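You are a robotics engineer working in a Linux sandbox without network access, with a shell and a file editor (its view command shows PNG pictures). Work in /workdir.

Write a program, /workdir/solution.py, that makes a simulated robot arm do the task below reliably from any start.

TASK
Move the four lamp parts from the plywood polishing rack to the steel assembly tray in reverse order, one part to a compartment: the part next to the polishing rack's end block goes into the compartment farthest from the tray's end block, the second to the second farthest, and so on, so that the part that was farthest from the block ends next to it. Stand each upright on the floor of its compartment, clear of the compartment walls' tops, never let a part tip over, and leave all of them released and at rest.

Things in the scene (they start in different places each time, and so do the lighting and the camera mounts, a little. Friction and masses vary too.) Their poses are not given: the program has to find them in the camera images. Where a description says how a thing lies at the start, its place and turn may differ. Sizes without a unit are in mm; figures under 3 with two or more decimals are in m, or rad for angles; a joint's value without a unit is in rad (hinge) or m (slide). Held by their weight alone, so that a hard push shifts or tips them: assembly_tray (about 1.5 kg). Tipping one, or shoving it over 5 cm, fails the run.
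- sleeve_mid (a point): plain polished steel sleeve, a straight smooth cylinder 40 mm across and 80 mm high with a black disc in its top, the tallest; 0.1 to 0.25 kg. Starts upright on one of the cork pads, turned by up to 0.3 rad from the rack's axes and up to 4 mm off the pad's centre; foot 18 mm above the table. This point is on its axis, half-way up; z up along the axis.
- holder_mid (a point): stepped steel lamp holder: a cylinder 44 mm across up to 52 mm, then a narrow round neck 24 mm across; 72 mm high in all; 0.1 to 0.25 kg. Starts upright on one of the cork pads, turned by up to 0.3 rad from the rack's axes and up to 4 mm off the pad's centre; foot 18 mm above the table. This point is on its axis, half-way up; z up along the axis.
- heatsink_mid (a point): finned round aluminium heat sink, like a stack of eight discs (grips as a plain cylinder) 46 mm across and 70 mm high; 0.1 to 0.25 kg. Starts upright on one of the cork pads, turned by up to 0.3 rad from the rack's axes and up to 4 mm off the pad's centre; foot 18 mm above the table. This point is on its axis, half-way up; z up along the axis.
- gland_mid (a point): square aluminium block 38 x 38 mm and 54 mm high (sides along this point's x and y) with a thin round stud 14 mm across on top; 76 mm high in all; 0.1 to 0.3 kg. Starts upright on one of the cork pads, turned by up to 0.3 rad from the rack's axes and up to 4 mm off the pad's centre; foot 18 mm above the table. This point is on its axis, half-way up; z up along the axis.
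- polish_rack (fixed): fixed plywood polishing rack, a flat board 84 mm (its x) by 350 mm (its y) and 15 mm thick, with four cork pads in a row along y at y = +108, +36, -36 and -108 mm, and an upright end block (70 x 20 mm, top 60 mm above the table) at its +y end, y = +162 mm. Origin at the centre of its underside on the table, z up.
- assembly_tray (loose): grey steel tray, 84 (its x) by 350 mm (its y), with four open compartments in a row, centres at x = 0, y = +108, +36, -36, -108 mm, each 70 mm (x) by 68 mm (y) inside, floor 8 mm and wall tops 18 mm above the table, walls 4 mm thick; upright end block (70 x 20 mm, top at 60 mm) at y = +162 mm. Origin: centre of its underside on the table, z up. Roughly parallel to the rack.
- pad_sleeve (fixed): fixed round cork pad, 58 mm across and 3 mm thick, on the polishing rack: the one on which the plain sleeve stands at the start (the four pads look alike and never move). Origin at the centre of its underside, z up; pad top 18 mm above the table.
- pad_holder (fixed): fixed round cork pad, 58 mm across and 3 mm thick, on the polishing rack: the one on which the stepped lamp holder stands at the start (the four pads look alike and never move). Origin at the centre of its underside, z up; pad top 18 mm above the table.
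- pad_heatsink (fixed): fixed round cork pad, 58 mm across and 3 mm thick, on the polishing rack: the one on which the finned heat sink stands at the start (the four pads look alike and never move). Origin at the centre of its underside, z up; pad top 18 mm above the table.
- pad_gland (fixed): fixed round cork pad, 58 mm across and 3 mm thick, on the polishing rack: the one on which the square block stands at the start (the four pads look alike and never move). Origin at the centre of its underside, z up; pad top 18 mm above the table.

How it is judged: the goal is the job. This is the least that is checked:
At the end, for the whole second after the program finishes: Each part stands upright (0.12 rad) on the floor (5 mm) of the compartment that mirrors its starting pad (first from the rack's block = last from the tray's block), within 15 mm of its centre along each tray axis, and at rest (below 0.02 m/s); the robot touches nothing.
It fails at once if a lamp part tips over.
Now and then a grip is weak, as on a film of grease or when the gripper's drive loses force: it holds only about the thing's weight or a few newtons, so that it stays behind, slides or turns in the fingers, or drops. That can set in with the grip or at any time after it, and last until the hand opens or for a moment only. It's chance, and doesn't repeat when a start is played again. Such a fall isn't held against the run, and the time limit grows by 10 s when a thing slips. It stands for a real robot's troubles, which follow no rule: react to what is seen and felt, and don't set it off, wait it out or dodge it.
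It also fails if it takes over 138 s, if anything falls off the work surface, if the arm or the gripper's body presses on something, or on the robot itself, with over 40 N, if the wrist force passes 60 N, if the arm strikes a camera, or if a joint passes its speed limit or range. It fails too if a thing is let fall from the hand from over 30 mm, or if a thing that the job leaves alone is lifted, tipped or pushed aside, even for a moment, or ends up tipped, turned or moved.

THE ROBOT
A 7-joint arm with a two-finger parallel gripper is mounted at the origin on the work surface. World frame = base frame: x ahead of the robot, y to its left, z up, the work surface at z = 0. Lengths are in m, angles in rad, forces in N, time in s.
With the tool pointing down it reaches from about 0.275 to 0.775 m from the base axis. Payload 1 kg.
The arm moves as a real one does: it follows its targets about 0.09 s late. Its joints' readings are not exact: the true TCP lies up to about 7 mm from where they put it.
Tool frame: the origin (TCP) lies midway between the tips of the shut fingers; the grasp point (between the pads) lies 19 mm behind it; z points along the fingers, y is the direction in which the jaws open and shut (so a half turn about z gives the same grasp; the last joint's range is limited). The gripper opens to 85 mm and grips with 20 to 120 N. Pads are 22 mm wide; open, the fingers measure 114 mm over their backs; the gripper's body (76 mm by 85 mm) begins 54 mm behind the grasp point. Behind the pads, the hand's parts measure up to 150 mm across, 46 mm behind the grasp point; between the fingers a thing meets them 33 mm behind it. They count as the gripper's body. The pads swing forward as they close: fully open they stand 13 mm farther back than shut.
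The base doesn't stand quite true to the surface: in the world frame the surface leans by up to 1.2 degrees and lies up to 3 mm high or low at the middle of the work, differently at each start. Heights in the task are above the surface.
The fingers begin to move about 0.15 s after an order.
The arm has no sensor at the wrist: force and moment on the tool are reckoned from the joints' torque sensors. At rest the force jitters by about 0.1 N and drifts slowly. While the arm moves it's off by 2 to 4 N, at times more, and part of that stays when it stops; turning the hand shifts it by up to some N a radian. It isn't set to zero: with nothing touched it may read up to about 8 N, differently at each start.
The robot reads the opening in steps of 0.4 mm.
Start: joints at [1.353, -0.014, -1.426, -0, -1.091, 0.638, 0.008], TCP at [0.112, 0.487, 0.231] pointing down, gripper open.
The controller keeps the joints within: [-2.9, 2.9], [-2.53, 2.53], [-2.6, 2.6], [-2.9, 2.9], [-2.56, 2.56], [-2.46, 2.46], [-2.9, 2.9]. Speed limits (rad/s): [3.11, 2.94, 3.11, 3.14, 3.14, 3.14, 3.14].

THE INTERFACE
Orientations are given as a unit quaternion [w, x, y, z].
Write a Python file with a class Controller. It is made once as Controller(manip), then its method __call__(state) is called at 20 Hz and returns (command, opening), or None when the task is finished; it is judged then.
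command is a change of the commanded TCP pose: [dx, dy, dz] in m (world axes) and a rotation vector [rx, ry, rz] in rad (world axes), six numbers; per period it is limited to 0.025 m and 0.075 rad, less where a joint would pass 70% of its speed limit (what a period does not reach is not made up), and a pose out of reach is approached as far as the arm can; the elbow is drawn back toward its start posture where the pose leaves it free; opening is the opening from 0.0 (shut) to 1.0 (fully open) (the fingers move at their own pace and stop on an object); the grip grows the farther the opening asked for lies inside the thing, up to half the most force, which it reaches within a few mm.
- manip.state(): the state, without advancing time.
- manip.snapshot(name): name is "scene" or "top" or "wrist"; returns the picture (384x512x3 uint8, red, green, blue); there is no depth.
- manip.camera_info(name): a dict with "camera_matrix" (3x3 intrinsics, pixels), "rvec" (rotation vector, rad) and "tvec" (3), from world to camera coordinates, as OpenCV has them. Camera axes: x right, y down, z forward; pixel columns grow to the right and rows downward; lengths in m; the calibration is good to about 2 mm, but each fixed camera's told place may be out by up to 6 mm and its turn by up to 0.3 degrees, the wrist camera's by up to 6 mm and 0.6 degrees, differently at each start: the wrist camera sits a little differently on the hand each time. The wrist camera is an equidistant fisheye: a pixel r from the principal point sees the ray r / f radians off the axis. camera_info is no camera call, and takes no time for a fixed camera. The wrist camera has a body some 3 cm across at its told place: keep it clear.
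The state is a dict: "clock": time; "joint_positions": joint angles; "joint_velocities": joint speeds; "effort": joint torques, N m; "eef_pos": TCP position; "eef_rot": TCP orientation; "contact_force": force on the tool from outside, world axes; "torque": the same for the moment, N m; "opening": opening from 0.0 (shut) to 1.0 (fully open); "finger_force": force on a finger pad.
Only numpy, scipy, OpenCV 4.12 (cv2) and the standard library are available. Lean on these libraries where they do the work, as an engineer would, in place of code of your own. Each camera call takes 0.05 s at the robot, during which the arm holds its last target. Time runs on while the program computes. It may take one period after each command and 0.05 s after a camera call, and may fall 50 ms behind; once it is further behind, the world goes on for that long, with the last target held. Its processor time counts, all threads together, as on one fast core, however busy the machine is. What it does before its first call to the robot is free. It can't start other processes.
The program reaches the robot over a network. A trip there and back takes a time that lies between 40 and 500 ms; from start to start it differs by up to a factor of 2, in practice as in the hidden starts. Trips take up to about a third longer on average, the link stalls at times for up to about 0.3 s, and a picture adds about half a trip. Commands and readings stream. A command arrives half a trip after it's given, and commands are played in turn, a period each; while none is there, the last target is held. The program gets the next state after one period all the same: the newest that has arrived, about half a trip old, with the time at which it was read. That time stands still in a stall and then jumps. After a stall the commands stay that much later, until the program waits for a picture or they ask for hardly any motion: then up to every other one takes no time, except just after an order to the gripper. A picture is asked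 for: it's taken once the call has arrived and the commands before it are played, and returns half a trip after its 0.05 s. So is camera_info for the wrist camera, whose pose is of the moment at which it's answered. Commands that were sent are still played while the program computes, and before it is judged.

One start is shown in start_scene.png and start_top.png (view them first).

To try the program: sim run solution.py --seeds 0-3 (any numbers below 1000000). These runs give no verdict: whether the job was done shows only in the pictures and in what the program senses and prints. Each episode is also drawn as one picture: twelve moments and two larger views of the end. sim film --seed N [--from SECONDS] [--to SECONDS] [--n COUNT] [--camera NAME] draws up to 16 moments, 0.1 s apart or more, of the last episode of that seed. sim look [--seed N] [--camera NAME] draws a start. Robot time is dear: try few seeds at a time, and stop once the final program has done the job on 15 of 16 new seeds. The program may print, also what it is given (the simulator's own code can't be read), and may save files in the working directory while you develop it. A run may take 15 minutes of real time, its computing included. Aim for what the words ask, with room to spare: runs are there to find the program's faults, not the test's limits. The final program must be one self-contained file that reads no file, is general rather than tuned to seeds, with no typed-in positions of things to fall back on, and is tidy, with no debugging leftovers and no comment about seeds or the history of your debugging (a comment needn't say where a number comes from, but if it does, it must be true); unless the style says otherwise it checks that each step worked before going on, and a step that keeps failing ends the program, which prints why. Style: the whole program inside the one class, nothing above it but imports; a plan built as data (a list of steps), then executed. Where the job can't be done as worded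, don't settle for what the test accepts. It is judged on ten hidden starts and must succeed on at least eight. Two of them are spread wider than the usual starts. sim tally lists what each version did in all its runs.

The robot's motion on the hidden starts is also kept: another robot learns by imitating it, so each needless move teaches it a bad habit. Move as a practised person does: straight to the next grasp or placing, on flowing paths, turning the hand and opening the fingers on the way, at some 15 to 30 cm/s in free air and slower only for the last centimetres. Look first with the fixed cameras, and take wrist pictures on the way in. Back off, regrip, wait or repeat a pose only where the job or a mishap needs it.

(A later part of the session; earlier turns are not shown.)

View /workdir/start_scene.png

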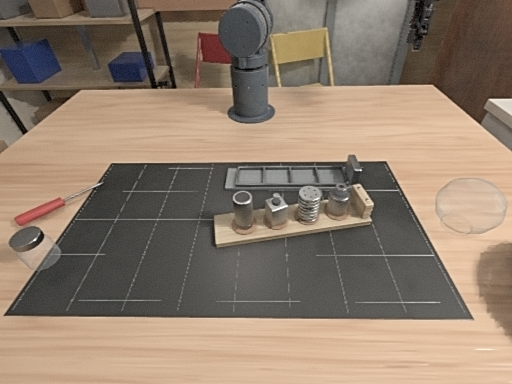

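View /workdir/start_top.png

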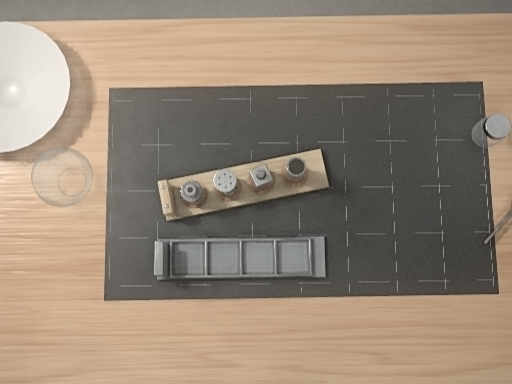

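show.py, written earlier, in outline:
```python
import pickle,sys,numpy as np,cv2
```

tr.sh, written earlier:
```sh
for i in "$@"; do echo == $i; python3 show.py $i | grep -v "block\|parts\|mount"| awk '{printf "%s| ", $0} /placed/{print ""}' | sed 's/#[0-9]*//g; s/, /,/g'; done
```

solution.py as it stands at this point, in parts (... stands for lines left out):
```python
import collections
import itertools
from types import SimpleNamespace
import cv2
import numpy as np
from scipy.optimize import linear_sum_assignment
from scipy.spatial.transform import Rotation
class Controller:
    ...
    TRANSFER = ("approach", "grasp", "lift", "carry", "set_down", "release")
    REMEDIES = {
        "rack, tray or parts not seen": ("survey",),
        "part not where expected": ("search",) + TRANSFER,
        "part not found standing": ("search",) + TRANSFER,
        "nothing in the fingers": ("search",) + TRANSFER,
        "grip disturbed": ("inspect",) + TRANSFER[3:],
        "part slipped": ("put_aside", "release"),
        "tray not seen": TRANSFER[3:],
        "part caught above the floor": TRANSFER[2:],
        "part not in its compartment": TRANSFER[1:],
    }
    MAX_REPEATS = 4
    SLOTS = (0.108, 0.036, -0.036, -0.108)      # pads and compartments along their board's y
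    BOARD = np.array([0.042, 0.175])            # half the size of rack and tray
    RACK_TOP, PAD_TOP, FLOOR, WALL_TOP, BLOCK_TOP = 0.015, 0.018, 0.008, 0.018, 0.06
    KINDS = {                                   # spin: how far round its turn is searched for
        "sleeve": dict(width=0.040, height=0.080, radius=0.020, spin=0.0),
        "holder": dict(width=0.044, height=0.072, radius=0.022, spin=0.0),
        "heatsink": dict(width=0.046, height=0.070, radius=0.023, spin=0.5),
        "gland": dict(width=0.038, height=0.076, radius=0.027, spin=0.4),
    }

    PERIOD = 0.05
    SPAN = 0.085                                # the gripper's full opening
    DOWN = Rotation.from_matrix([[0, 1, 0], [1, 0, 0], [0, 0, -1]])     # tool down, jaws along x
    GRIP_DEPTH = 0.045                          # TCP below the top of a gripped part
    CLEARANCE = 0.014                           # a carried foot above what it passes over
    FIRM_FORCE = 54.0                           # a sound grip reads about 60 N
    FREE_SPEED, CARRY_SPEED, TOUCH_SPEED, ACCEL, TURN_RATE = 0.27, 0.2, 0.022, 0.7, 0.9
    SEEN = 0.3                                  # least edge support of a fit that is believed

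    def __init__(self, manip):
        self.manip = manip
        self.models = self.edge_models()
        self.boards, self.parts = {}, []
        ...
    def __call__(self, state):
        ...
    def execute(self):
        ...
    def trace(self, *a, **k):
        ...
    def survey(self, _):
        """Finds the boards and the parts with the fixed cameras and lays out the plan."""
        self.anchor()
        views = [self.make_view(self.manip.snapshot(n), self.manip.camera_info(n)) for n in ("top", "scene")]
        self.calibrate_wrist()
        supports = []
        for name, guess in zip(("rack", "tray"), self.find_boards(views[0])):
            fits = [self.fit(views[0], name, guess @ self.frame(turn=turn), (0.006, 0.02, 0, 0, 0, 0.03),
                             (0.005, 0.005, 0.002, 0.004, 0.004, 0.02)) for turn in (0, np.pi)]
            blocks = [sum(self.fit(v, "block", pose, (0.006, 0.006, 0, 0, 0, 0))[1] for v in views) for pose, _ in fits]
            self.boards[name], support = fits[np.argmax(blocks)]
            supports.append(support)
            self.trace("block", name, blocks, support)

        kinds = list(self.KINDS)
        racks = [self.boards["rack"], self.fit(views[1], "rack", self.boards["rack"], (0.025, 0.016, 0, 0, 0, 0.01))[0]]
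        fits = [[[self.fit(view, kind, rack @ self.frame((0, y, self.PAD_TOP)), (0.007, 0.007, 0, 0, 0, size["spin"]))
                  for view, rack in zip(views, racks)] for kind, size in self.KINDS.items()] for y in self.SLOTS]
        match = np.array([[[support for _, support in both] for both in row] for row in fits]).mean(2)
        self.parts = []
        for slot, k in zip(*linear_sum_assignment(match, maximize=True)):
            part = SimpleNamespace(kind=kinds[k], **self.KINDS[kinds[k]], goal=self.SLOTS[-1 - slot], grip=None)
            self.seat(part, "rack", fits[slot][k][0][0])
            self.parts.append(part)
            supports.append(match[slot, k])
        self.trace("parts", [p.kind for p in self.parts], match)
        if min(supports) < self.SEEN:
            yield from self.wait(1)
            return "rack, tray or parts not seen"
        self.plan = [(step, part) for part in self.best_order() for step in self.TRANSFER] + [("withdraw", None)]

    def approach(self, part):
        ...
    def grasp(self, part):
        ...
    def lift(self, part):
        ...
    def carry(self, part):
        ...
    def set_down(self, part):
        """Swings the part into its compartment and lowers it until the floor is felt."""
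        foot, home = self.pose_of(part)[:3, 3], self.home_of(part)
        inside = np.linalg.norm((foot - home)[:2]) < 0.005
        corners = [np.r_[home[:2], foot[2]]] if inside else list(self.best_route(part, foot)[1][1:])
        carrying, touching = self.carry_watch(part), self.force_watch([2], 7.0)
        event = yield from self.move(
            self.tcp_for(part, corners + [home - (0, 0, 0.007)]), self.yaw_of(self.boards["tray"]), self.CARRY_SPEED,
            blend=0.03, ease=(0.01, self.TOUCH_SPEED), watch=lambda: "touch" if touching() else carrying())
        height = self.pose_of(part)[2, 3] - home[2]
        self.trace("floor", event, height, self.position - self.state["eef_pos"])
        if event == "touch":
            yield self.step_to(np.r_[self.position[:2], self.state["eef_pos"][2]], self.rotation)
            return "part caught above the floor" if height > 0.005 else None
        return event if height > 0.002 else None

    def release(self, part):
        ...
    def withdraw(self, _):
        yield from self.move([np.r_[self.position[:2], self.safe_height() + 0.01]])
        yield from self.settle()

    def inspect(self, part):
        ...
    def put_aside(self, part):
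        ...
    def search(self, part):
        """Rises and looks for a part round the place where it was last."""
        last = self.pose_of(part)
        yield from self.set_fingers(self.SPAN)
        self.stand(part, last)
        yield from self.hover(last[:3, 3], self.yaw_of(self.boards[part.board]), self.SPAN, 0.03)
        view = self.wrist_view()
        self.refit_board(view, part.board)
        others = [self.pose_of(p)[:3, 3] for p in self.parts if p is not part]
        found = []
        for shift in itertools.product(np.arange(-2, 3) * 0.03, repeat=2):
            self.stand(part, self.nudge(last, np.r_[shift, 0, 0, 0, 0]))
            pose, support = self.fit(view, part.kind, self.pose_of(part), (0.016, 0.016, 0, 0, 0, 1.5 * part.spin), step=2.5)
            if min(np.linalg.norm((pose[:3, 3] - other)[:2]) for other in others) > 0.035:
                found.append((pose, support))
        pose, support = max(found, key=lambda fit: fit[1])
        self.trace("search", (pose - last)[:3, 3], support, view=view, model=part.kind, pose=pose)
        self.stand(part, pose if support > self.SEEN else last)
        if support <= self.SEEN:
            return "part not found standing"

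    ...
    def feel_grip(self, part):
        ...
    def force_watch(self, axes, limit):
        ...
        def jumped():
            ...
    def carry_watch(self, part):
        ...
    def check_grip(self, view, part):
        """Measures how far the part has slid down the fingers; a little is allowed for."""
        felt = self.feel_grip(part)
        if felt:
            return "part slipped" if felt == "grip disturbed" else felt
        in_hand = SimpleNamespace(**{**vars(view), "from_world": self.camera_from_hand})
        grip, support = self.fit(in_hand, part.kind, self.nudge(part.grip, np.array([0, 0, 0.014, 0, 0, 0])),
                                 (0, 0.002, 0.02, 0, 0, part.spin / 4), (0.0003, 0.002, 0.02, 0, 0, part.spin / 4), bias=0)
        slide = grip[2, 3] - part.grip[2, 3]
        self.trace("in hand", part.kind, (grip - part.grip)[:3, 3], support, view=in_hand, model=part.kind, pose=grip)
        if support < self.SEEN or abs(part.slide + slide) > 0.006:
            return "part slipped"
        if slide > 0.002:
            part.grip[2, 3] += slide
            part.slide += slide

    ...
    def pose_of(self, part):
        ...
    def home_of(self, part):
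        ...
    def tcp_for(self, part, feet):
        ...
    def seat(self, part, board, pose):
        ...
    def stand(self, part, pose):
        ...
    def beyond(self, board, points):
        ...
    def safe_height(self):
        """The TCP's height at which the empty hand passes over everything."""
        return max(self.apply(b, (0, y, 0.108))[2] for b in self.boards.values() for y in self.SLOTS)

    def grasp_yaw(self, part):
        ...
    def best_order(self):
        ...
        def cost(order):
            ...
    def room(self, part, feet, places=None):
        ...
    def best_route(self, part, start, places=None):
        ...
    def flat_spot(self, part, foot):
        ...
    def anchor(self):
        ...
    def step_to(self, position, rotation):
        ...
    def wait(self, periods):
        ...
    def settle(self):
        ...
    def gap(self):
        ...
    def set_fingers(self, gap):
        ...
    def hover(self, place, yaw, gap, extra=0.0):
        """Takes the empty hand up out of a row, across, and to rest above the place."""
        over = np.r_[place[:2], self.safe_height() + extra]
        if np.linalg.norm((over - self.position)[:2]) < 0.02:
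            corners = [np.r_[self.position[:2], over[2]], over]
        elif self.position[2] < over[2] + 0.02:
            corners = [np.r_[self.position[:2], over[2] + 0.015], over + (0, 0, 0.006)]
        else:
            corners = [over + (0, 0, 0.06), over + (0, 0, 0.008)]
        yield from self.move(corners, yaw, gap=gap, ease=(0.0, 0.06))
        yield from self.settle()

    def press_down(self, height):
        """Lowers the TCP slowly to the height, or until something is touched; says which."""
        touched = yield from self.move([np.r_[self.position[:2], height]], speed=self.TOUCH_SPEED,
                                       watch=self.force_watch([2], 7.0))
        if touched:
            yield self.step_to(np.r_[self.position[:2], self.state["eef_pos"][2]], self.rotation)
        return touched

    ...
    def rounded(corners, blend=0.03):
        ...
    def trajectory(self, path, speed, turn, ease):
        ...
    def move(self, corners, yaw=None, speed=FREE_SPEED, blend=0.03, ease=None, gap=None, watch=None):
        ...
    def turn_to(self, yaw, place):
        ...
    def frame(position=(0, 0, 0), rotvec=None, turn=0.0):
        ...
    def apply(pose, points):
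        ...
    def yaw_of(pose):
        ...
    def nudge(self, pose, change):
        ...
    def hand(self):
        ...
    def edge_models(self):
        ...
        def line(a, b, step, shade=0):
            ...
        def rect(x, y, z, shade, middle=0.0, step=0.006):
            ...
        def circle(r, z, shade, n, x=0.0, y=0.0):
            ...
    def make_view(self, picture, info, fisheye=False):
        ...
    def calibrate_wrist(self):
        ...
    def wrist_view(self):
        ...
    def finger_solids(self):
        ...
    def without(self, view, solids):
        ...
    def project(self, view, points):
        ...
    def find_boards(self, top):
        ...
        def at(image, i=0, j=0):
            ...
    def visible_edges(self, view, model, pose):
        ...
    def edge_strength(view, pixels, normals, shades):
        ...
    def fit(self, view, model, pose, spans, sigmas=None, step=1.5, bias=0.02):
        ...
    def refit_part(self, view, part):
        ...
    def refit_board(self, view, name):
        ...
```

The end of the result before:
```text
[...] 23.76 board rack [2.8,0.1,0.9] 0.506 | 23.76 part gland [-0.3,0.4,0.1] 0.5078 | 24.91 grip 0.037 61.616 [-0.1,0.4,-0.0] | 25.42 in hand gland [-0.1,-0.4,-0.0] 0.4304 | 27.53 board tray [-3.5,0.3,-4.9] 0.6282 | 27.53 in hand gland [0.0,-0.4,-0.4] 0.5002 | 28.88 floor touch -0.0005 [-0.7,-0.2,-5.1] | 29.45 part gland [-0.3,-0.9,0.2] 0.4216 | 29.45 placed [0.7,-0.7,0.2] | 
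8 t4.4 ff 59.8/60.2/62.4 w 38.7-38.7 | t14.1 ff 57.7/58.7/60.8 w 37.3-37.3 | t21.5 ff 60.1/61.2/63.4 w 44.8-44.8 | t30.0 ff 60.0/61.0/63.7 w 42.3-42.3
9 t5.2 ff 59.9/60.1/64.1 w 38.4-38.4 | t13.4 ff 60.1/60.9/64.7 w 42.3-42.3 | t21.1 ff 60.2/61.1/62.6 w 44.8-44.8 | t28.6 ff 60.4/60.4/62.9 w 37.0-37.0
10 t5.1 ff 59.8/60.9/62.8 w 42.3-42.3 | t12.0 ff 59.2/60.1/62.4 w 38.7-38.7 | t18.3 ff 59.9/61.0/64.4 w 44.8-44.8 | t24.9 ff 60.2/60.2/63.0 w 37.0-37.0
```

```bash
cd /workdir; cat > plot.py <<'E'
from show import *
rows=[]
for s in sys.argv[1:]:
    L=load(s)['log'];t=np.array([l[0]['clock'] for l in L]);P=np.array([l[0]['eef_pos'] for l in L]);F=np.array([l[0]['contact_force'] for l in L])
    ok=np.r_[True,np.diff(t)>.02];t,P,F=t[ok],P[ok],F[ok];ff=np.array([l[0]['finger_force'] for l in L])[ok]
    v=np.r_[0,np.linalg.norm(np.diff(P,axis=0),axis=1)/np.diff(t)]
    im=np.full((330,1700,3),255,np.uint8);k=1340/t[-1]
    for y in (30,130,230): cv2.line(im,(0,y+90),(1340,y+90),(200,200,200))
    for x in range(0,int(t[-1]),5): cv2.putText(im,str(x),(int(x*k),12),0,.4,(0,0,0))
    for y,c in ((120-v*330,(255,0,0)),(220-P[:,2]*600,(0,140,0)),(320-np.linalg.norm(F-F[0],axis=1)*2,(0,0,255)),(320-ff*1.3,(180,180,0))): cv2.polylines(im,[np.int32(np.c_[t*k,y])],False,c,1,cv2.LINE_AA)
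    m=P[len(P)//5:].mean(0);xy=np.c_[1520-(P[:,1]-m[1])*520,165-(P[:,0]-m[0])*520]
    for i in range(len(xy)-1): cv2.line(im,tuple(np.int32(xy[i])),tuple(np.int32(xy[i+1])),(0,0,255) if ff[i]>5 else (190,190,190),1,cv2.LINE_AA)
    rows.append(im)
cv2.imwrite('m1.png',np.vstack(rows))
E
python3 plot.py 8 9 10; python3 show.py 9 l 8.9 10.2
```

View /workdir/m1.png

```text
8.94 set_down  [445.9 -97.3  45.3] [ 0.7  1.  11.8] [ 0.1  0.2 -4.5] 28.0 38.4 ff 60.1 cpu 0.000
8.99 set_down  [445.9 -97.3  44. ] [-1.   0.8 10.1] [-0.   0.8 -4.6] 28.0 38.4 ff 60.1 cpu 0.000
9.04 set_down  [445.9 -97.3  42.9] [-0.8  0.7  9. ] [-0.6  0.4 -4.1] 28.0 38.4 ff 60.1 cpu 0.000
9.09 set_down  [445.9 -97.3  41.8] [0.1 0.5 8. ] [-0.9  0.5 -3.1] 28.0 38.4 ff 60.1 cpu 0.000
9.14 set_down  [445.9 -97.3  40.7] [0.7 0.4 7.2] [-0.9  0.3 -2.5] 28.0 38.4 ff 60.1 cpu 0.000
9.19 set_down  [445.9 -97.3  39.6] [0.8 0.4 6.6] [-0.9  0.5 -1.9] 28.0 38.4 ff 60.1 cpu 0.000
9.24 set_down  [445.9 -97.3  38.5] [0.7 0.4 6.1] [-0.8  0.2 -1.9] 28.0 38.4 ff 60.1 cpu 0.000
9.29 set_down  [445.9 -97.3  37.5] [0.6 0.4 5.7] [-0.9  0.3 -2.1] 28.0 38.4 ff 60.1 cpu 0.000
9.34 set_down  [445.9 -97.3  36.4] [0.5 0.4 5.3] [-1.1  0.9 -2.3] 28.0 38.4 ff 60.1 cpu 0.000
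9.39 set_down  [445.9 -97.3  35.5] [0.3 0.5 4.9] [-0.9  0.6 -2.5] 28.0 38.4 ff 60.1 cpu 0.000
9.44 set_down  [445.9 -97.3  39.6] [0.4 0.4 0. ] [-4.7 -1.1 31.5] 28.0 38.4 ff 64.1 cpu 0.000
9.49 release   [445.9 -97.3  39.6] [ 0.6  0.4 -0. ] [-6.3 -0.2 35.7] 68.0 38.4 ff 64.7 cpu 0.000
9.54 release   [445.9 -97.3  39.6] [ 0.7  0.4 -0. ] [-6.   0.5 34.3] 68.0 38.4 ff 64.6 cpu 0.000
9.59 release   [445.9 -97.3  39.6] [ 0.7  0.4 -0. ] [-6.   0.5 34.4] 68.0 38.4 ff 64.6 cpu 0.000
9.64 release   [445.9 -97.3  39.6] [ 0.7  0.4 -0. ] [-6.1  0.5 34.3] 68.0 38.4 ff 64.6 cpu 0.000
9.69 release   [445.9 -97.3  39.6] [ 0.7  0.4 -0. ] [-5.   0.5 33.6] 68.0 38.4 ff 64.6 cpu 0.000
9.74 release   [445.9 -97.3  39.6] [ 0.6  0.4 -0.3] [0.3 0.5 0.2] 68.0 44.4 ff 0.0 cpu 0.000
9.79 release   [445.9 -97.3  39.6] [ 0.6  0.4 -0.3] [-0.7  0.5 -0.2] 68.0 51.5 ff 0.0 cpu 0.000
9.84 release   [445.9 -97.3  39.6] [ 0.6  0.4 -0.3] [-1.   0.6 -0.5] 68.0 59.0 ff 0.0 cpu 0.000
9.89 approach  [445.9 -97.3  40.2] [ 0.6  0.4 -0.9] [-0.8  0.6 -0.6] 68.0 66.1 ff 0.0 cpu 0.016
10.06 approach  [445.9 -97.3  41.9] [ 0.6  0.4 -2.6] [-1.   0.6 -0.9] 68.0 67.9 ff 0.0 cpu 0.000
10.11 approach  [445.9 -97.3  45.2] [ 0.5  0.4 -5.9] [-0.9  0.7 -0.7] 68.0 67.9 ff 0.0 cpu 0.000
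10.16 approach  [445.9 -97.3  50.3] [  0.2   0.5 -11. ] [-1.   0.6 -0.8] 68.0 67.9 ff 0.0 cpu 0.000
```

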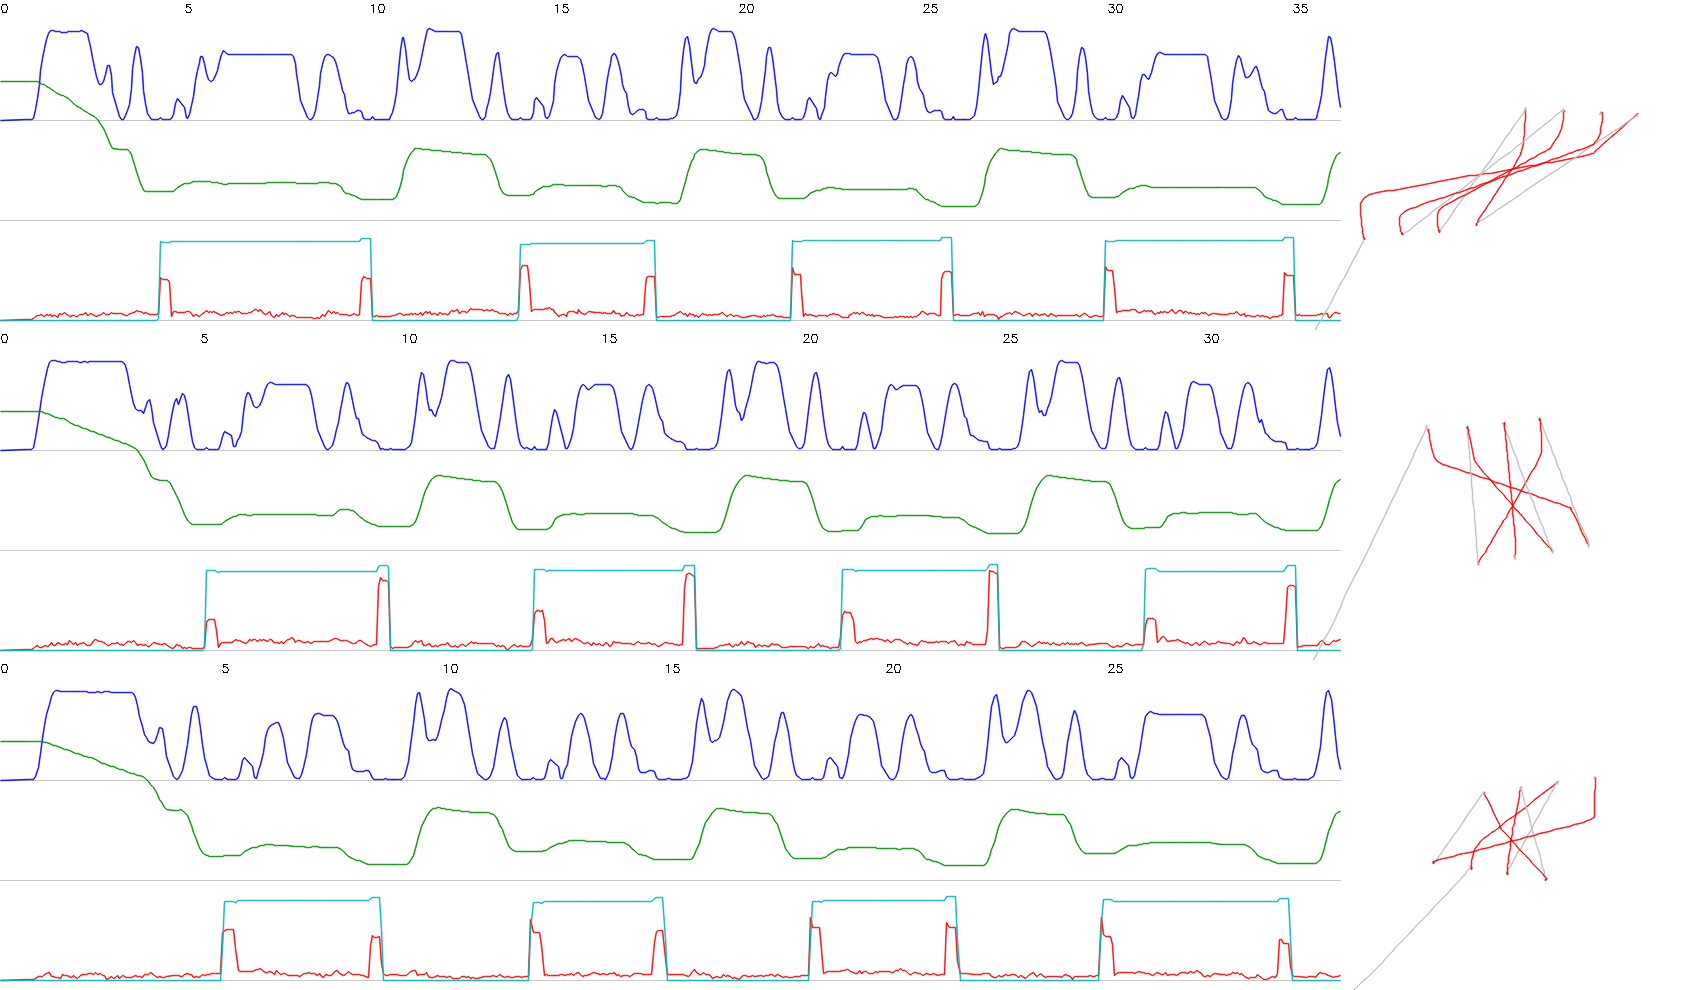

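```bash
cd /workdir; python3 - <<'E'
s=open('solution.py').read()
def rep(a,b):
    global s
    assert s.count(a)==1,a
    s=s.replace(a,b)
rep("0.27, 0.2, 0.022, 0.7, 0.9","0.27, 0.2, 0.013, 0.7, 0.9")
rep("(0.005, 0.005, 0.002, 0.004, 0.004, 0.02))","(0.005, 0.005, 0, 0, 0, 0.02))")
rep('''        if support < self.SEEN or abs(part.slide + slide) > 0.006:
            return "part slipped"
        if slide > 0.002:
            part.grip[2, 3] += slide
            part.slide += slide
''','''        if support < self.SEEN or abs(part.slide + slide) > 0.006:
            return "part slipped"
        slide = max(slide, -0.002 - part.slide)
        part.grip[2, 3] += slide
        part.slide += slide
''')
rep('''list(self.best_route(part, foot)[1][1:])
''','''list(self.best_route(part, foot)[1])
        if not inside and corners[0][2] < foot[2] + 0.004:
            del corners[0]
''')
rep("ease=(0.01, self.TOUCH_SPEED)","ease=(0.0085, self.TOUCH_SPEED)")
rep('''        if np.linalg.norm((over - self.position)[:2]) < 0.02:
            corners = [np.r_[self.position[:2], over[2]], over]
        elif self.position[2] < over[2] + 0.02:
            corners = [np.r_[self.position[:2], over[2] + 0.015], over + (0, 0, 0.006)]
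        else:
            corners = [over + (0, 0, 0.06), over + (0, 0, 0.008)]
        yield from self.move(corners, yaw, gap=gap, ease=(0.0, 0.06))
''','''        corners = [over]
        if self.position[2] < over[2] - 0.005:
            far = np.linalg.norm((over - self.position)[:2]) > 0.05
            corners.insert(0, np.r_[self.position[:2], over[2] + 0.01 * far])
        yield from self.move(corners, yaw, blend=0.045, gap=gap, ease=(0.0, 0.06))
''')
rep("(0, y, 0.108)","(0, y, 0.115)")
rep("self.yaw_of(self.boards[part.board]), self.SPAN, 0.03)","self.yaw_of(self.boards[part.board]), self.SPAN, 0.02)")
rep("np.r_[self.position[:2], self.safe_height() + 0.01]","np.r_[self.position[:2], self.safe_height()]")
open('solution.py','w').write(s)
E
cat > inject.py <<'E'

_Dev = Controller
class Controller(_Dev):
    def __call__(s, st):
        if not hasattr(s, 'rng'): s.rng = np.random.default_rng(int(abs(st['contact_force'][0]) * 1e6)); s.inj = {}; s.act = None
        held = [p for p in s.parts if p.grip is not None]
        if s.act and s.act['hide'] and held:
            st = dict(st); st['finger_force'] = 60.
        r = super().__call__(st)
        if r is None: return r
        held = [p for p in s.parts if p.grip is not None]
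        if s.act and (s.opening > s.act['w'] / .085 or st['clock'] > s.act['until']): s.act = None
        if held:
            p = held[0]; d = np.linalg.norm((s.pose_of(p)[:3, 3] - s.home_of(p))[:2])
            if p.kind not in s.inj: s.inj[p.kind] = d * s.rng.uniform(.1, 1.1)
            if d < s.inj[p.kind]:
                s.inj[p.kind] = -1
                dur = s.rng.choice([.15, .3, 99, 99]); hide = s.rng.random() < HIDE
                s.act = dict(w=p.width, until=st['clock'] + dur, hide=hide)
                print(f"   [inject {st['clock']:.1f} {p.kind} dur {dur} hide {hide} to go {d:.3f}]")
        if s.act: return r[0], (s.act['w'] - LOOSE) / .085
        return r
E
cat > inj.sh <<'E'
#!/bin/bash
cd /workdir; (cat solution.py devtail.py; echo "HIDE=$2; LOOSE=$3"; cat inject.py) > devi.py
sim run devi.py --seeds $1 > out.txt; cat out.txt
awk '/^seed [0-9]+:/{s=$2; sub(":","",s)} /^ +key/{system("mv data/r"$2".pkl data/e"s".pkl")}' out.txt
E
chmod +x inj.sh; ./inj.sh 11-12 0 0.0002; bash tr.sh 11 12
```

```text
seed 11: ran (47.95 s, 0.28 s of it while the program computed)
  peaks (forces smoothed over 0.04 s; joint_speed as a share of its limit): {'wrist_N': 21.7, 'joint_speed': 0.31}
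  printed:
    key 12570
       [inject 5.2 holder dur 0.15 hide False to go 0.305]
    5.4 s, lift holder: grip disturbed
    13.1 s, lift gland: grip disturbed
    13.4 s, inspect gland: part slipped
    15.6 s, release gland: part not in its compartment
       [inject 18.4 gland dur 99.0 hide False to go 0.091]
    18.6 s, set_down gland: grip disturbed
    18.8 s, inspect gland: part slipped
       [inject 26.7 heatsink dur 99.0 hide False to go 0.125]
    26.9 s, carry heatsink: part slipped
    30.4 s, release heatsink: part not in its compartment
    31.3 s, lift heatsink: grip disturbed
    31.6 s, inspect heatsink: part slipped
    33.3 s, release heatsink: part not in its compartment
       [inject 41.1 sleeve dur 0.15 hide False to go 0.116]
    41.3 s, carry sleeve: grip disturbed
    41.5 s, inspect sleeve: part slipped
    42.1 s, release sleeve: part not in its compartment
    all four parts stand in their compartments
seed 12: ran (45.12 s, 0.27 s of it while the program computed)
  peaks (forces smoothed over 0.04 s; joint_speed as a share of its limit): {'wrist_N': 22.77, 'joint_speed': 0.27}
  printed:
    key 93141
       [inject 7.3 sleeve dur 0.3 hide False to go 0.099]
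    7.5 s, set_down sleeve: grip disturbed
    7.8 s, inspect sleeve: part slipped
       [inject 16.5 gland dur 0.3 hide False to go 0.120]
    16.7 s, set_down gland: grip disturbed
    17.0 s, inspect gland: part slipped
       [inject 25.2 holder dur 0.3 hide False to go 0.159]
    25.4 s, carry holder: grip disturbed
    25.7 s, inspect holder: part slipped
    27.3 s, release holder: part not in its compartment
       [inject 36.1 heatsink dur 99.0 hide False to go 0.088]
    36.3 s, carry heatsink: part slipped
    39.6 s, release heatsink: part not in its compartment
    all four parts stand in their compartments
seed 11 drawn, picture: /workdir/pics/film_30_11.png
seed 12 drawn, picture: /workdir/pics/film_30_12.png
2 run
== 11
3.95 board rack [5.0,-2.8,-9.9] 0.6026 | 3.95 part holder [-1.0,-0.6,0.3] 0.5273 | 5.20 grip 0.0423 61.4351 [0.3,0.4,0.4] | 5.72 in hand holder [0.1,-0.3,3.8] 0.5381 | 6.93 board tray [-1.5,0.8,2.9] 0.648 | 6.93 in hand holder [0.0,-0.3,0.1] 0.5283 | 9.33 floor touch -0.002 [-0.3,-1.2,-3.0] | 9.90 part holder [0.0,1.9,0.3] 0.504 | 9.90 placed [0.6,3.2,0.2] | 
11.72 board rack [1.7,-0.2,1.0] 0.5272 | 11.72 part gland [-0.8,-0.1,-0.1] 0.5147 | 12.87 grip 0.037 63.0834 [-0.1,0.0,-0.2] | 13.43 aside [-2.2,2.4,-13.7] | 15.55 part gland [-1.1,-2.1,0.2] 0.4973 | 15.55 placed [-121.5,189.4,5.9] | 
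16.20 grip 0.037 61.8255 [-0.3,0.8,-0.8] | 16.77 in hand gland [-0.0,0.1,-0.1] 0.456 | 17.68 board tray [-0.4,-1.3,-1.1] 0.5636 | 17.68 in hand gland [0.0,-0.0,-0.3] 0.4926 | 18.57 floor grip disturbed 0.0249 [7.8,-22.4,-0.7] | 18.84 aside [8.3,-24.4,-24.4] | 22.36 part gland [0.2,0.7,-0.6] 0.4496 | 22.36 placed [0.2,0.7,-0.6] | 
24.12 board rack [-1.6,0.1,-1.1] 0.5675 | 24.12 part heatsink [-0.5,-1.5,0.1] 0.6448 | 25.38 grip 0.0448 62.0414 [0.4,0.4,0.2] | 25.94 in hand heatsink [0.1,-0.1,-1.2] 0.5799 | 26.95 board tray [0.6,1.4,0.3] 0.6372 | 26.95 aside [0.1,-0.4,-35.8] | 30.42 part heatsink [-0.2,-0.0,0.7] 0.5516 | 30.42 placed [-86.9,-70.2,-8.8] | 
31.12 grip 0.0448 62.201 [0.0,0.5,-1.0] | 31.63 aside [0.0,-0.1,-12.0] | 33.30 part heatsink [-0.4,-0.3,0.8] 0.5611 | 33.30 placed [-87.0,-70.4,-8.7] | 
34.00 grip 0.0448 62.61 [0.4,0.8,-1.0] | 34.67 in hand heatsink [0.1,-0.3,-0.2] 0.5514 | 34.83 board tray [0.2,-0.6,0.5] 0.6305 | 34.83 in hand heatsink [0.1,-0.3,0.1] 0.567 | 36.42 floor touch -0.0015 [-0.2,-0.4,-2.9] | 36.99 part heatsink [-0.1,1.4,-0.1] 0.6068 | 36.99 placed [0.5,1.9,-0.1] | 
38.86 board rack [1.1,0.3,0.5] 0.5059 | 38.86 part sleeve [-0.2,-2.0,0.8] 0.5963 | 40.06 grip 0.0384 60.7838 [0.0,0.4,-0.1] | 40.62 in hand sleeve [0.2,-0.1,0.5] 0.4553 | 41.49 aside [0.1,-0.3,-35.4] | 42.11 part sleeve [-0.5,1.4,0.7] 0.6793 | 42.11 placed [-72.1,21.6,-7.6] | 
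43.16 grip 0.0384 62.0549 [-0.5,0.0,-0.5] | 43.83 in hand sleeve [0.1,-0.1,0.6] 0.5904 | 43.99 board tray [-0.8,-0.4,-0.2] 0.6405 | 43.99 in hand sleeve [0.1,-0.1,-0.1] 0.6102 | 45.29 floor touch 0.0002 [-0.2,-0.4,-3.2] | 45.86 part sleeve [0.1,0.2,0.5] 0.602 | 45.86 placed [0.6,0.6,0.5] | 
== 12
3.73 board rack [-2.5,-5.8,-4.6] 0.5425 | 3.73 part sleeve [0.9,-0.2,0.6] 0.6253 | 4.93 grip 0.0384 61.6303 [0.1,0.4,-0.3] | 5.45 in hand sleeve [0.2,0.1,-0.0] 0.5295 | 7.02 board tray [-1.7,-1.0,0.3] 0.5767 | 7.02 in hand sleeve [0.2,0.1,0.1] 0.5275 | 7.52 floor grip disturbed 0.0237 [-19.8,-15.3,0.2] | 7.78 aside [-30.7,-23.1,-24.6] | 10.99 part sleeve [-0.2,1.6,1.5] 0.6453 | 10.99 placed [-0.1,1.7,1.5] | 
12.91 board rack [-1.4,-0.8,0.2] 0.6562 | 12.91 part gland [0.3,-0.1,-0.3] 0.4457 | 14.06 grip 0.037 63.3525 [0.1,0.3,-0.2] | 14.57 in hand gland [0.1,0.0,0.7] 0.4693 | 15.99 board tray [1.4,1.2,-0.1] 0.586 | 15.99 in hand gland [0.2,0.1,-0.2] 0.4955 | 16.74 floor grip disturbed 0.0256 [-8.1,22.0,-0.5] | 17.00 aside [-18.7,50.9,-25.8] | 21.02 part gland [-2.1,0.2,-0.1] 0.4012 | 21.02 placed [-2.3,0.9,-0.1] | 
22.98 board rack [0.8,0.8,0.4] 0.5352 | 22.98 part holder [0.6,0.3,0.2] 0.5203 | 24.18 grip 0.0423 61.6886 [0.1,0.2,-0.2] | 24.70 in hand holder [0.1,0.1,-0.3] 0.5422 | 25.67 aside [0.1,-0.2,-35.3] | 27.27 part holder [-2.1,-0.7,0.7] 0.5515 | 27.27 placed [95.4,4.2,-8.0] | 
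28.23 grip 0.0423 61.2579 [-0.6,0.1,-0.5] | 28.89 in hand holder [0.1,0.1,0.2] 0.5158 | 29.46 board tray [-0.3,-0.9,-0.1] 0.5866 | 29.46 in hand holder [0.1,0.1,0.0] 0.5242 | 30.81 floor touch -0.0005 [-0.3,-0.3,-2.6] | 31.38 part holder [0.3,0.3,0.0] 0.5225 | 31.38 placed [0.6,0.5,0.0] | 
33.34 board rack [-0.9,-3.2,-1.0] 0.5047 | 33.34 part heatsink [0.2,2.4,0.0] 0.6252 | 34.59 grip 0.0448 62.0072 [0.3,0.2,0.2] | 35.10 in hand heatsink [0.2,0.0,-1.1] 0.6041 | 36.32 board tray [0.5,3.2,0.5] 0.577 | 36.32 aside [0.1,-0.3,-33.7] | 39.58 part heatsink [0.2,0.2,0.2] 0.6413 | 39.58 placed [72.5,-36.4,-7.2] | 
40.23 grip 0.0448 61.9729 [-0.0,0.4,-0.6] | 40.90 in hand heatsink [0.1,0.3,-0.1] 0.6525 | 41.07 board tray [-0.0,-0.3,0.2] 0.5729 | 41.07 in hand heatsink [0.1,0.3,0.0] 0.6537 | 42.42 floor touch -0.0002 [-0.2,-0.8,-2.9] | 42.98 part heatsink [0.1,0.1,0.0] 0.7052 | 42.98 placed [0.5,1.0,0.0] |
```

```bash
cd /workdir; sed -i 's/speed=self.TOUCH_SPEED,$/speed=1.4 * self.TOUCH_SPEED,/' solution.py; ./inj.sh 13-15 1 0.0002; bash tr.sh 13 14 15
```

View /workdir/pics/film_30_11.png

```text
seed 13: ran (13.74 s, 0.67 s of it while the program computed)
  peaks (forces smoothed over 0.04 s; joint_speed as a share of its limit): {'wrist_N': 14.54, 'joint_speed': 0.2}
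  printed:
    key 92521
       [inject 6.3 sleeve dur 99.0 hide True to go 0.263]
    7.3 s, carry sleeve: part slipped
    9.5 s, release sleeve: part not where expected
    10.9 s, search sleeve: part not found standing
    11.2 s, search sleeve: part not found standing
    11.6 s, search sleeve: part not found standing
    12.0 s, search sleeve: part not found standing
    giving up, search sleeve keeps failing: part not found standing
seed 14: ran (40.64 s, 0.26 s of it while the program computed)
  peaks (forces smoothed over 0.04 s; joint_speed as a share of its limit): {'wrist_N': 52.63, 'joint_speed': 0.25}
  printed:
    key 84134
       [inject 6.5 heatsink dur 0.15 hide True to go 0.126]
    6.7 s, set_down heatsink: grip disturbed
    7.0 s, inspect heatsink: part slipped
    9.8 s, release heatsink: part not in its compartment
       [inject 17.9 holder dur 0.15 hide True to go 0.043]
    18.1 s, set_down holder: grip disturbed
    18.4 s, inspect holder: part slipped
       [inject 23.4 gland dur 0.3 hide True to go 0.149]
    23.9 s, carry gland: part slipped
    26.7 s, release gland: part not in its compartment
       [inject 36.5 sleeve dur 99.0 hide True to go 0.062]
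    all four parts stand in their compartments
seed 15: ran (43.27 s, 1.62 s of it while the program computed)
  peaks (forces smoothed over 0.04 s; joint_speed as a share of its limit): {'wrist_N': 27.66, 'joint_speed': 0.27}
  printed:
    key 64120
    5.4 s, lift gland: part slipped
    6.9 s, release gland: part not in its compartment
       [inject 9.0 gland dur 99.0 hide True to go 0.088]
       [inject 15.8 sleeve dur 0.15 hide True to go 0.183]
    16.1 s, carry sleeve: grip disturbed
    16.3 s, inspect sleeve: part slipped
    17.3 s, release sleeve: part not in its compartment
       [inject 27.2 holder dur 99.0 hide True to go 0.046]
       [inject 33.3 heatsink dur 99.0 hide True to go 0.361]
    35.2 s, carry heatsink: part slipped
    38.1 s, release heatsink: part not where expected
    39.5 s, search heatsink: part not found standing
    40.0 s, search heatsink: part not found standing
    40.6 s, search heatsink: part not found standing
    41.1 s, search heatsink: part not found standing
    giving up, search heatsink keeps failing: part not found standing
seed 13 drawn, picture: /workdir/pics/film_33_13.png
seed 14 drawn, picture: /workdir/pics/film_33_14.png
seed 15 drawn, picture: /workdir/pics/film_33_15.png
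3 run
== 13
3.33 board rack [-5.1,-5.6,-8.0] 0.5675 | 3.33 part sleeve [-0.0,-0.8,0.7] 0.6371 | 4.58 grip 0.0384 60.8442 [0.2,0.4,0.5] | 5.11 in hand sleeve [0.1,-0.2,-0.5] 0.5291 | 7.28 board tray [-1.4,-0.8,6.5] 0.612 | 7.28 aside [-0.0,0.0,-27.6] | 9.52 part sleeve [-0.6,3.5,0.0] 0.1367 | 10.89 board tray [-0.4,0.5,-0.3] 0.6505 | 10.89 search [-15.7,-36.1,-1.1] 0.2503 | 11.25 board tray [0.5,0.2,-0.2] 0.6523 | 11.25 search [-15.6,-36.1,-0.9] 0.2567 | 11.61 board tray [-0.0,0.0,-0.1] 0.6553 | 11.61 search [-16.0,-36.3,-0.7] 0.2572 | 11.97 board tray [-0.1,-0.0,-0.1] 0.6573 | 11.97 search [-16.2,-36.2,-0.1] 0.2514 | 12.33 board tray [-0.1,-0.0,-0.1] 0.6589 | 12.33 search [-16.5,-36.6,-0.6] 0.252 | == 14
3.53 board rack [0.4,-7.6,-6.8] 0.5795 | 3.53 part heatsink [0.5,-1.0,0.2] 0.6013 | 4.83 grip 0.0448 62.1147 [0.4,0.4,0.4] | 5.35 in hand heatsink [0.0,-0.1,-0.9] 0.6043 | 6.07 board tray [-1.3,-0.7,0.3] 0.4617 | 6.07 in hand heatsink [0.0,-0.1,-0.0] 0.6011 | 6.72 floor grip disturbed 0.0246 [-5.7,-23.4,-0.3] | 6.98 in hand heatsink [0.1,-0.2,15.6] 0.5484 | 6.98 aside [-23.5,1.2,-25.2] | 9.79 part heatsink [-0.4,1.1,0.7] 0.6022 | 9.79 placed [-6.3,73.4,0.8] | 
10.64 grip 0.0448 62.1245 [-0.4,0.4,-0.1] | 11.26 in hand heatsink [0.0,-0.1,-0.1] 0.5795 | 11.43 board tray [0.1,1.1,0.6] 0.5678 | 11.43 in hand heatsink [0.0,-0.1,-0.0] 0.5785 | 12.68 floor touch 0.0008 [-0.5,-0.2,-3.3] | 13.24 part heatsink [-0.3,-0.4,0.5] 0.6025 | 13.24 placed [0.2,-0.1,0.5] | 
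14.96 board rack [-0.5,-1.0,-0.2] 0.5348 | 14.96 part holder [-0.1,0.5,0.4] 0.5001 | 16.16 grip 0.0423 61.361 [-0.0,0.5,-0.2] | 16.68 in hand holder [0.0,-0.1,-1.3] 0.4632 | 17.44 board tray [0.7,0.8,1.0] 0.5486 | 17.44 in hand holder [0.0,-0.1,-0.1] 0.454 | 18.14 floor grip disturbed 0.0192 [-4.4,0.4,-9.5] | 18.35 in hand holder [0.0,-0.3,13.0] 0.476 | 18.35 aside [1.4,-0.1,-11.8] | 19.27 part holder [-0.5,1.4,0.1] 0.4794 | 19.27 placed [-0.8,1.5,0.1] | 
21.03 board rack [-0.8,-0.2,-0.4] 0.4991 | 21.03 part gland [-0.4,0.5,0.1] 0.4092 | 22.18 grip 0.037 62.5974 [0.0,0.1,-0.2] | 22.75 in hand gland [0.1,-0.1,-1.1] 0.4093 | 23.92 board tray [0.5,-0.0,0.6] 0.4882 | 23.92 aside [33.5,26.8,-17.8] | 26.68 part gland [-0.0,1.4,0.3] 0.3938 | 26.68 placed [120.8,-17.1,8.1] | 
27.53 grip 0.037 62.1132 [-0.3,0.2,-0.1] | 28.10 in hand gland [-0.0,0.0,0.4] 0.4085 | 28.82 board tray [0.6,0.3,0.1] 0.4719 | 28.82 in hand gland [0.1,0.0,-0.4] 0.4265 | 30.37 floor touch -0.0025 [-0.2,-0.7,-2.5] | 30.93 part gland [0.1,1.2,-0.5] 0.4068 | 30.93 placed [0.3,2.0,-0.5] | 
32.60 board rack [1.4,1.7,0.1] 0.4806 | 32.60 part sleeve [1.0,-1.0,1.0] 0.5291 | 33.80 grip 0.0384 60.7407 [-0.1,0.3,-0.0] | 34.37 in hand sleeve [0.1,-0.1,-0.8] 0.5095 | 36.18 board tray [-3.9,-1.4,0.5] 0.551 | 36.18 in hand sleeve [0.1,-0.1,-0.3] 0.4994 | 37.98 floor None -0.0058 [-0.0,-0.1,-1.2] | 38.50 part sleeve [-0.1,1.4,0.2] 0.5314 | 38.50 placed [-0.1,1.6,0.2] | 
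== 15
3.65 board rack [-2.1,-6.9,-11.1] 0.6132 | 3.65 part gland [0.1,1.0,-0.2] 0.3894 | 4.90 grip 0.0373 59.38 [0.3,0.3,0.6] | 5.42 aside [-0.7,0.6,-13.6] | 6.90 part gland [0.2,-0.3,0.5] 0.4417 | 6.90 placed [-167.4,91.3,10.5] | 
7.60 grip 0.0366 62.405 [0.4,0.9,1.2] | 8.12 in hand gland [0.0,-0.1,0.0] 0.415 | 9.15 board tray [0.1,-0.3,-1.3] 0.5488 | 9.15 in hand gland [0.0,-0.1,-0.3] 0.4545 | 10.60 floor touch -0.0006 [-0.4,-0.1,-3.2] | 11.18 part gland [-0.4,0.8,0.1] 0.3859 | 11.18 placed [-0.0,0.9,0.1] | 
13.19 board rack [-0.1,1.6,1.1] 0.5144 | 13.19 part sleeve [0.7,-0.5,0.9] 0.5726 | 14.34 grip 0.0384 59.963 [-0.4,0.3,-0.4] | 14.87 in hand sleeve [0.1,-0.2,0.4] 0.4766 | 16.34 in hand sleeve [-0.0,2.2,35.1] 0.193 | 16.34 aside [0.0,0.0,-34.8] | 17.27 part sleeve [-0.6,9.0,0.6] 0.67 | 17.27 placed [-88.7,86.0,-6.0] | 
18.32 grip 0.0384 61.784 [0.6,0.9,1.4] | 18.99 in hand sleeve [0.1,0.0,0.6] 0.5473 | 19.97 board tray [-0.2,-0.7,-1.6] 0.6344 | 19.97 in hand sleeve [0.1,0.0,0.1] 0.5566 | 21.27 floor touch 0.0012 [-0.5,-0.1,-3.6] | 21.84 part sleeve [-0.3,0.6,1.2] 0.5721 | 21.84 placed [0.2,0.8,1.2] | 
23.76 board rack [-1.2,-0.8,-2.6] 0.5284 | 23.76 part holder [0.1,-0.2,0.2] 0.5192 | 25.01 grip 0.0423 60.8882 [0.4,0.2,0.4] | 25.53 in hand holder [0.0,-0.1,-0.7] 0.5069 | 26.66 board tray [1.7,1.0,3.6] 0.5612 | 26.66 in hand holder [-0.0,-0.1,0.0] 0.4771 | 28.51 floor None -0.0058 [-0.1,-0.8,-1.2] | 29.03 part holder [-0.1,1.0,0.1] 0.4709 | 29.03 placed [0.0,1.8,0.1] | 
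31.11 board rack [1.6,-0.1,3.2] 0.5236 | 31.11 part heatsink [0.4,-0.4,0.3] 0.6399 | 32.31 grip 0.0448 61.0922 [0.1,0.1,-0.0] | 32.83 in hand heatsink [0.2,-0.1,-0.6] 0.5386 | 35.21 board tray [-2.6,0.3,-5.5] 0.6279 | 35.21 aside [-0.2,0.3,-40.0] | 38.08 part heatsink [6.2,-8.1,0.1] 0.154 | 39.45 board tray [-0.6,-0.3,1.2] 0.6991 | 39.45 search [73.7,-34.0,8.3] 0.2343 | 40.01 board tray [0.6,-0.4,0.2] 0.6692 | 40.01 search [74.2,-36.8,7.6] 0.2651 | 40.58 board tray [0.0,-0.0,0.0] 0.6695 | 40.58 search [74.2,-36.5,7.6] 0.2784 | 41.12 board tray [-0.2,0.1,-0.0] 0.6722 | 41.12 search [74.2,-36.5,7.7] 0.2777 | 41.66 board tray [0.1,-0.0,0.3] 0.6889 | 41.66 search [74.4,-36.6,8.1] 0.2677 |
```

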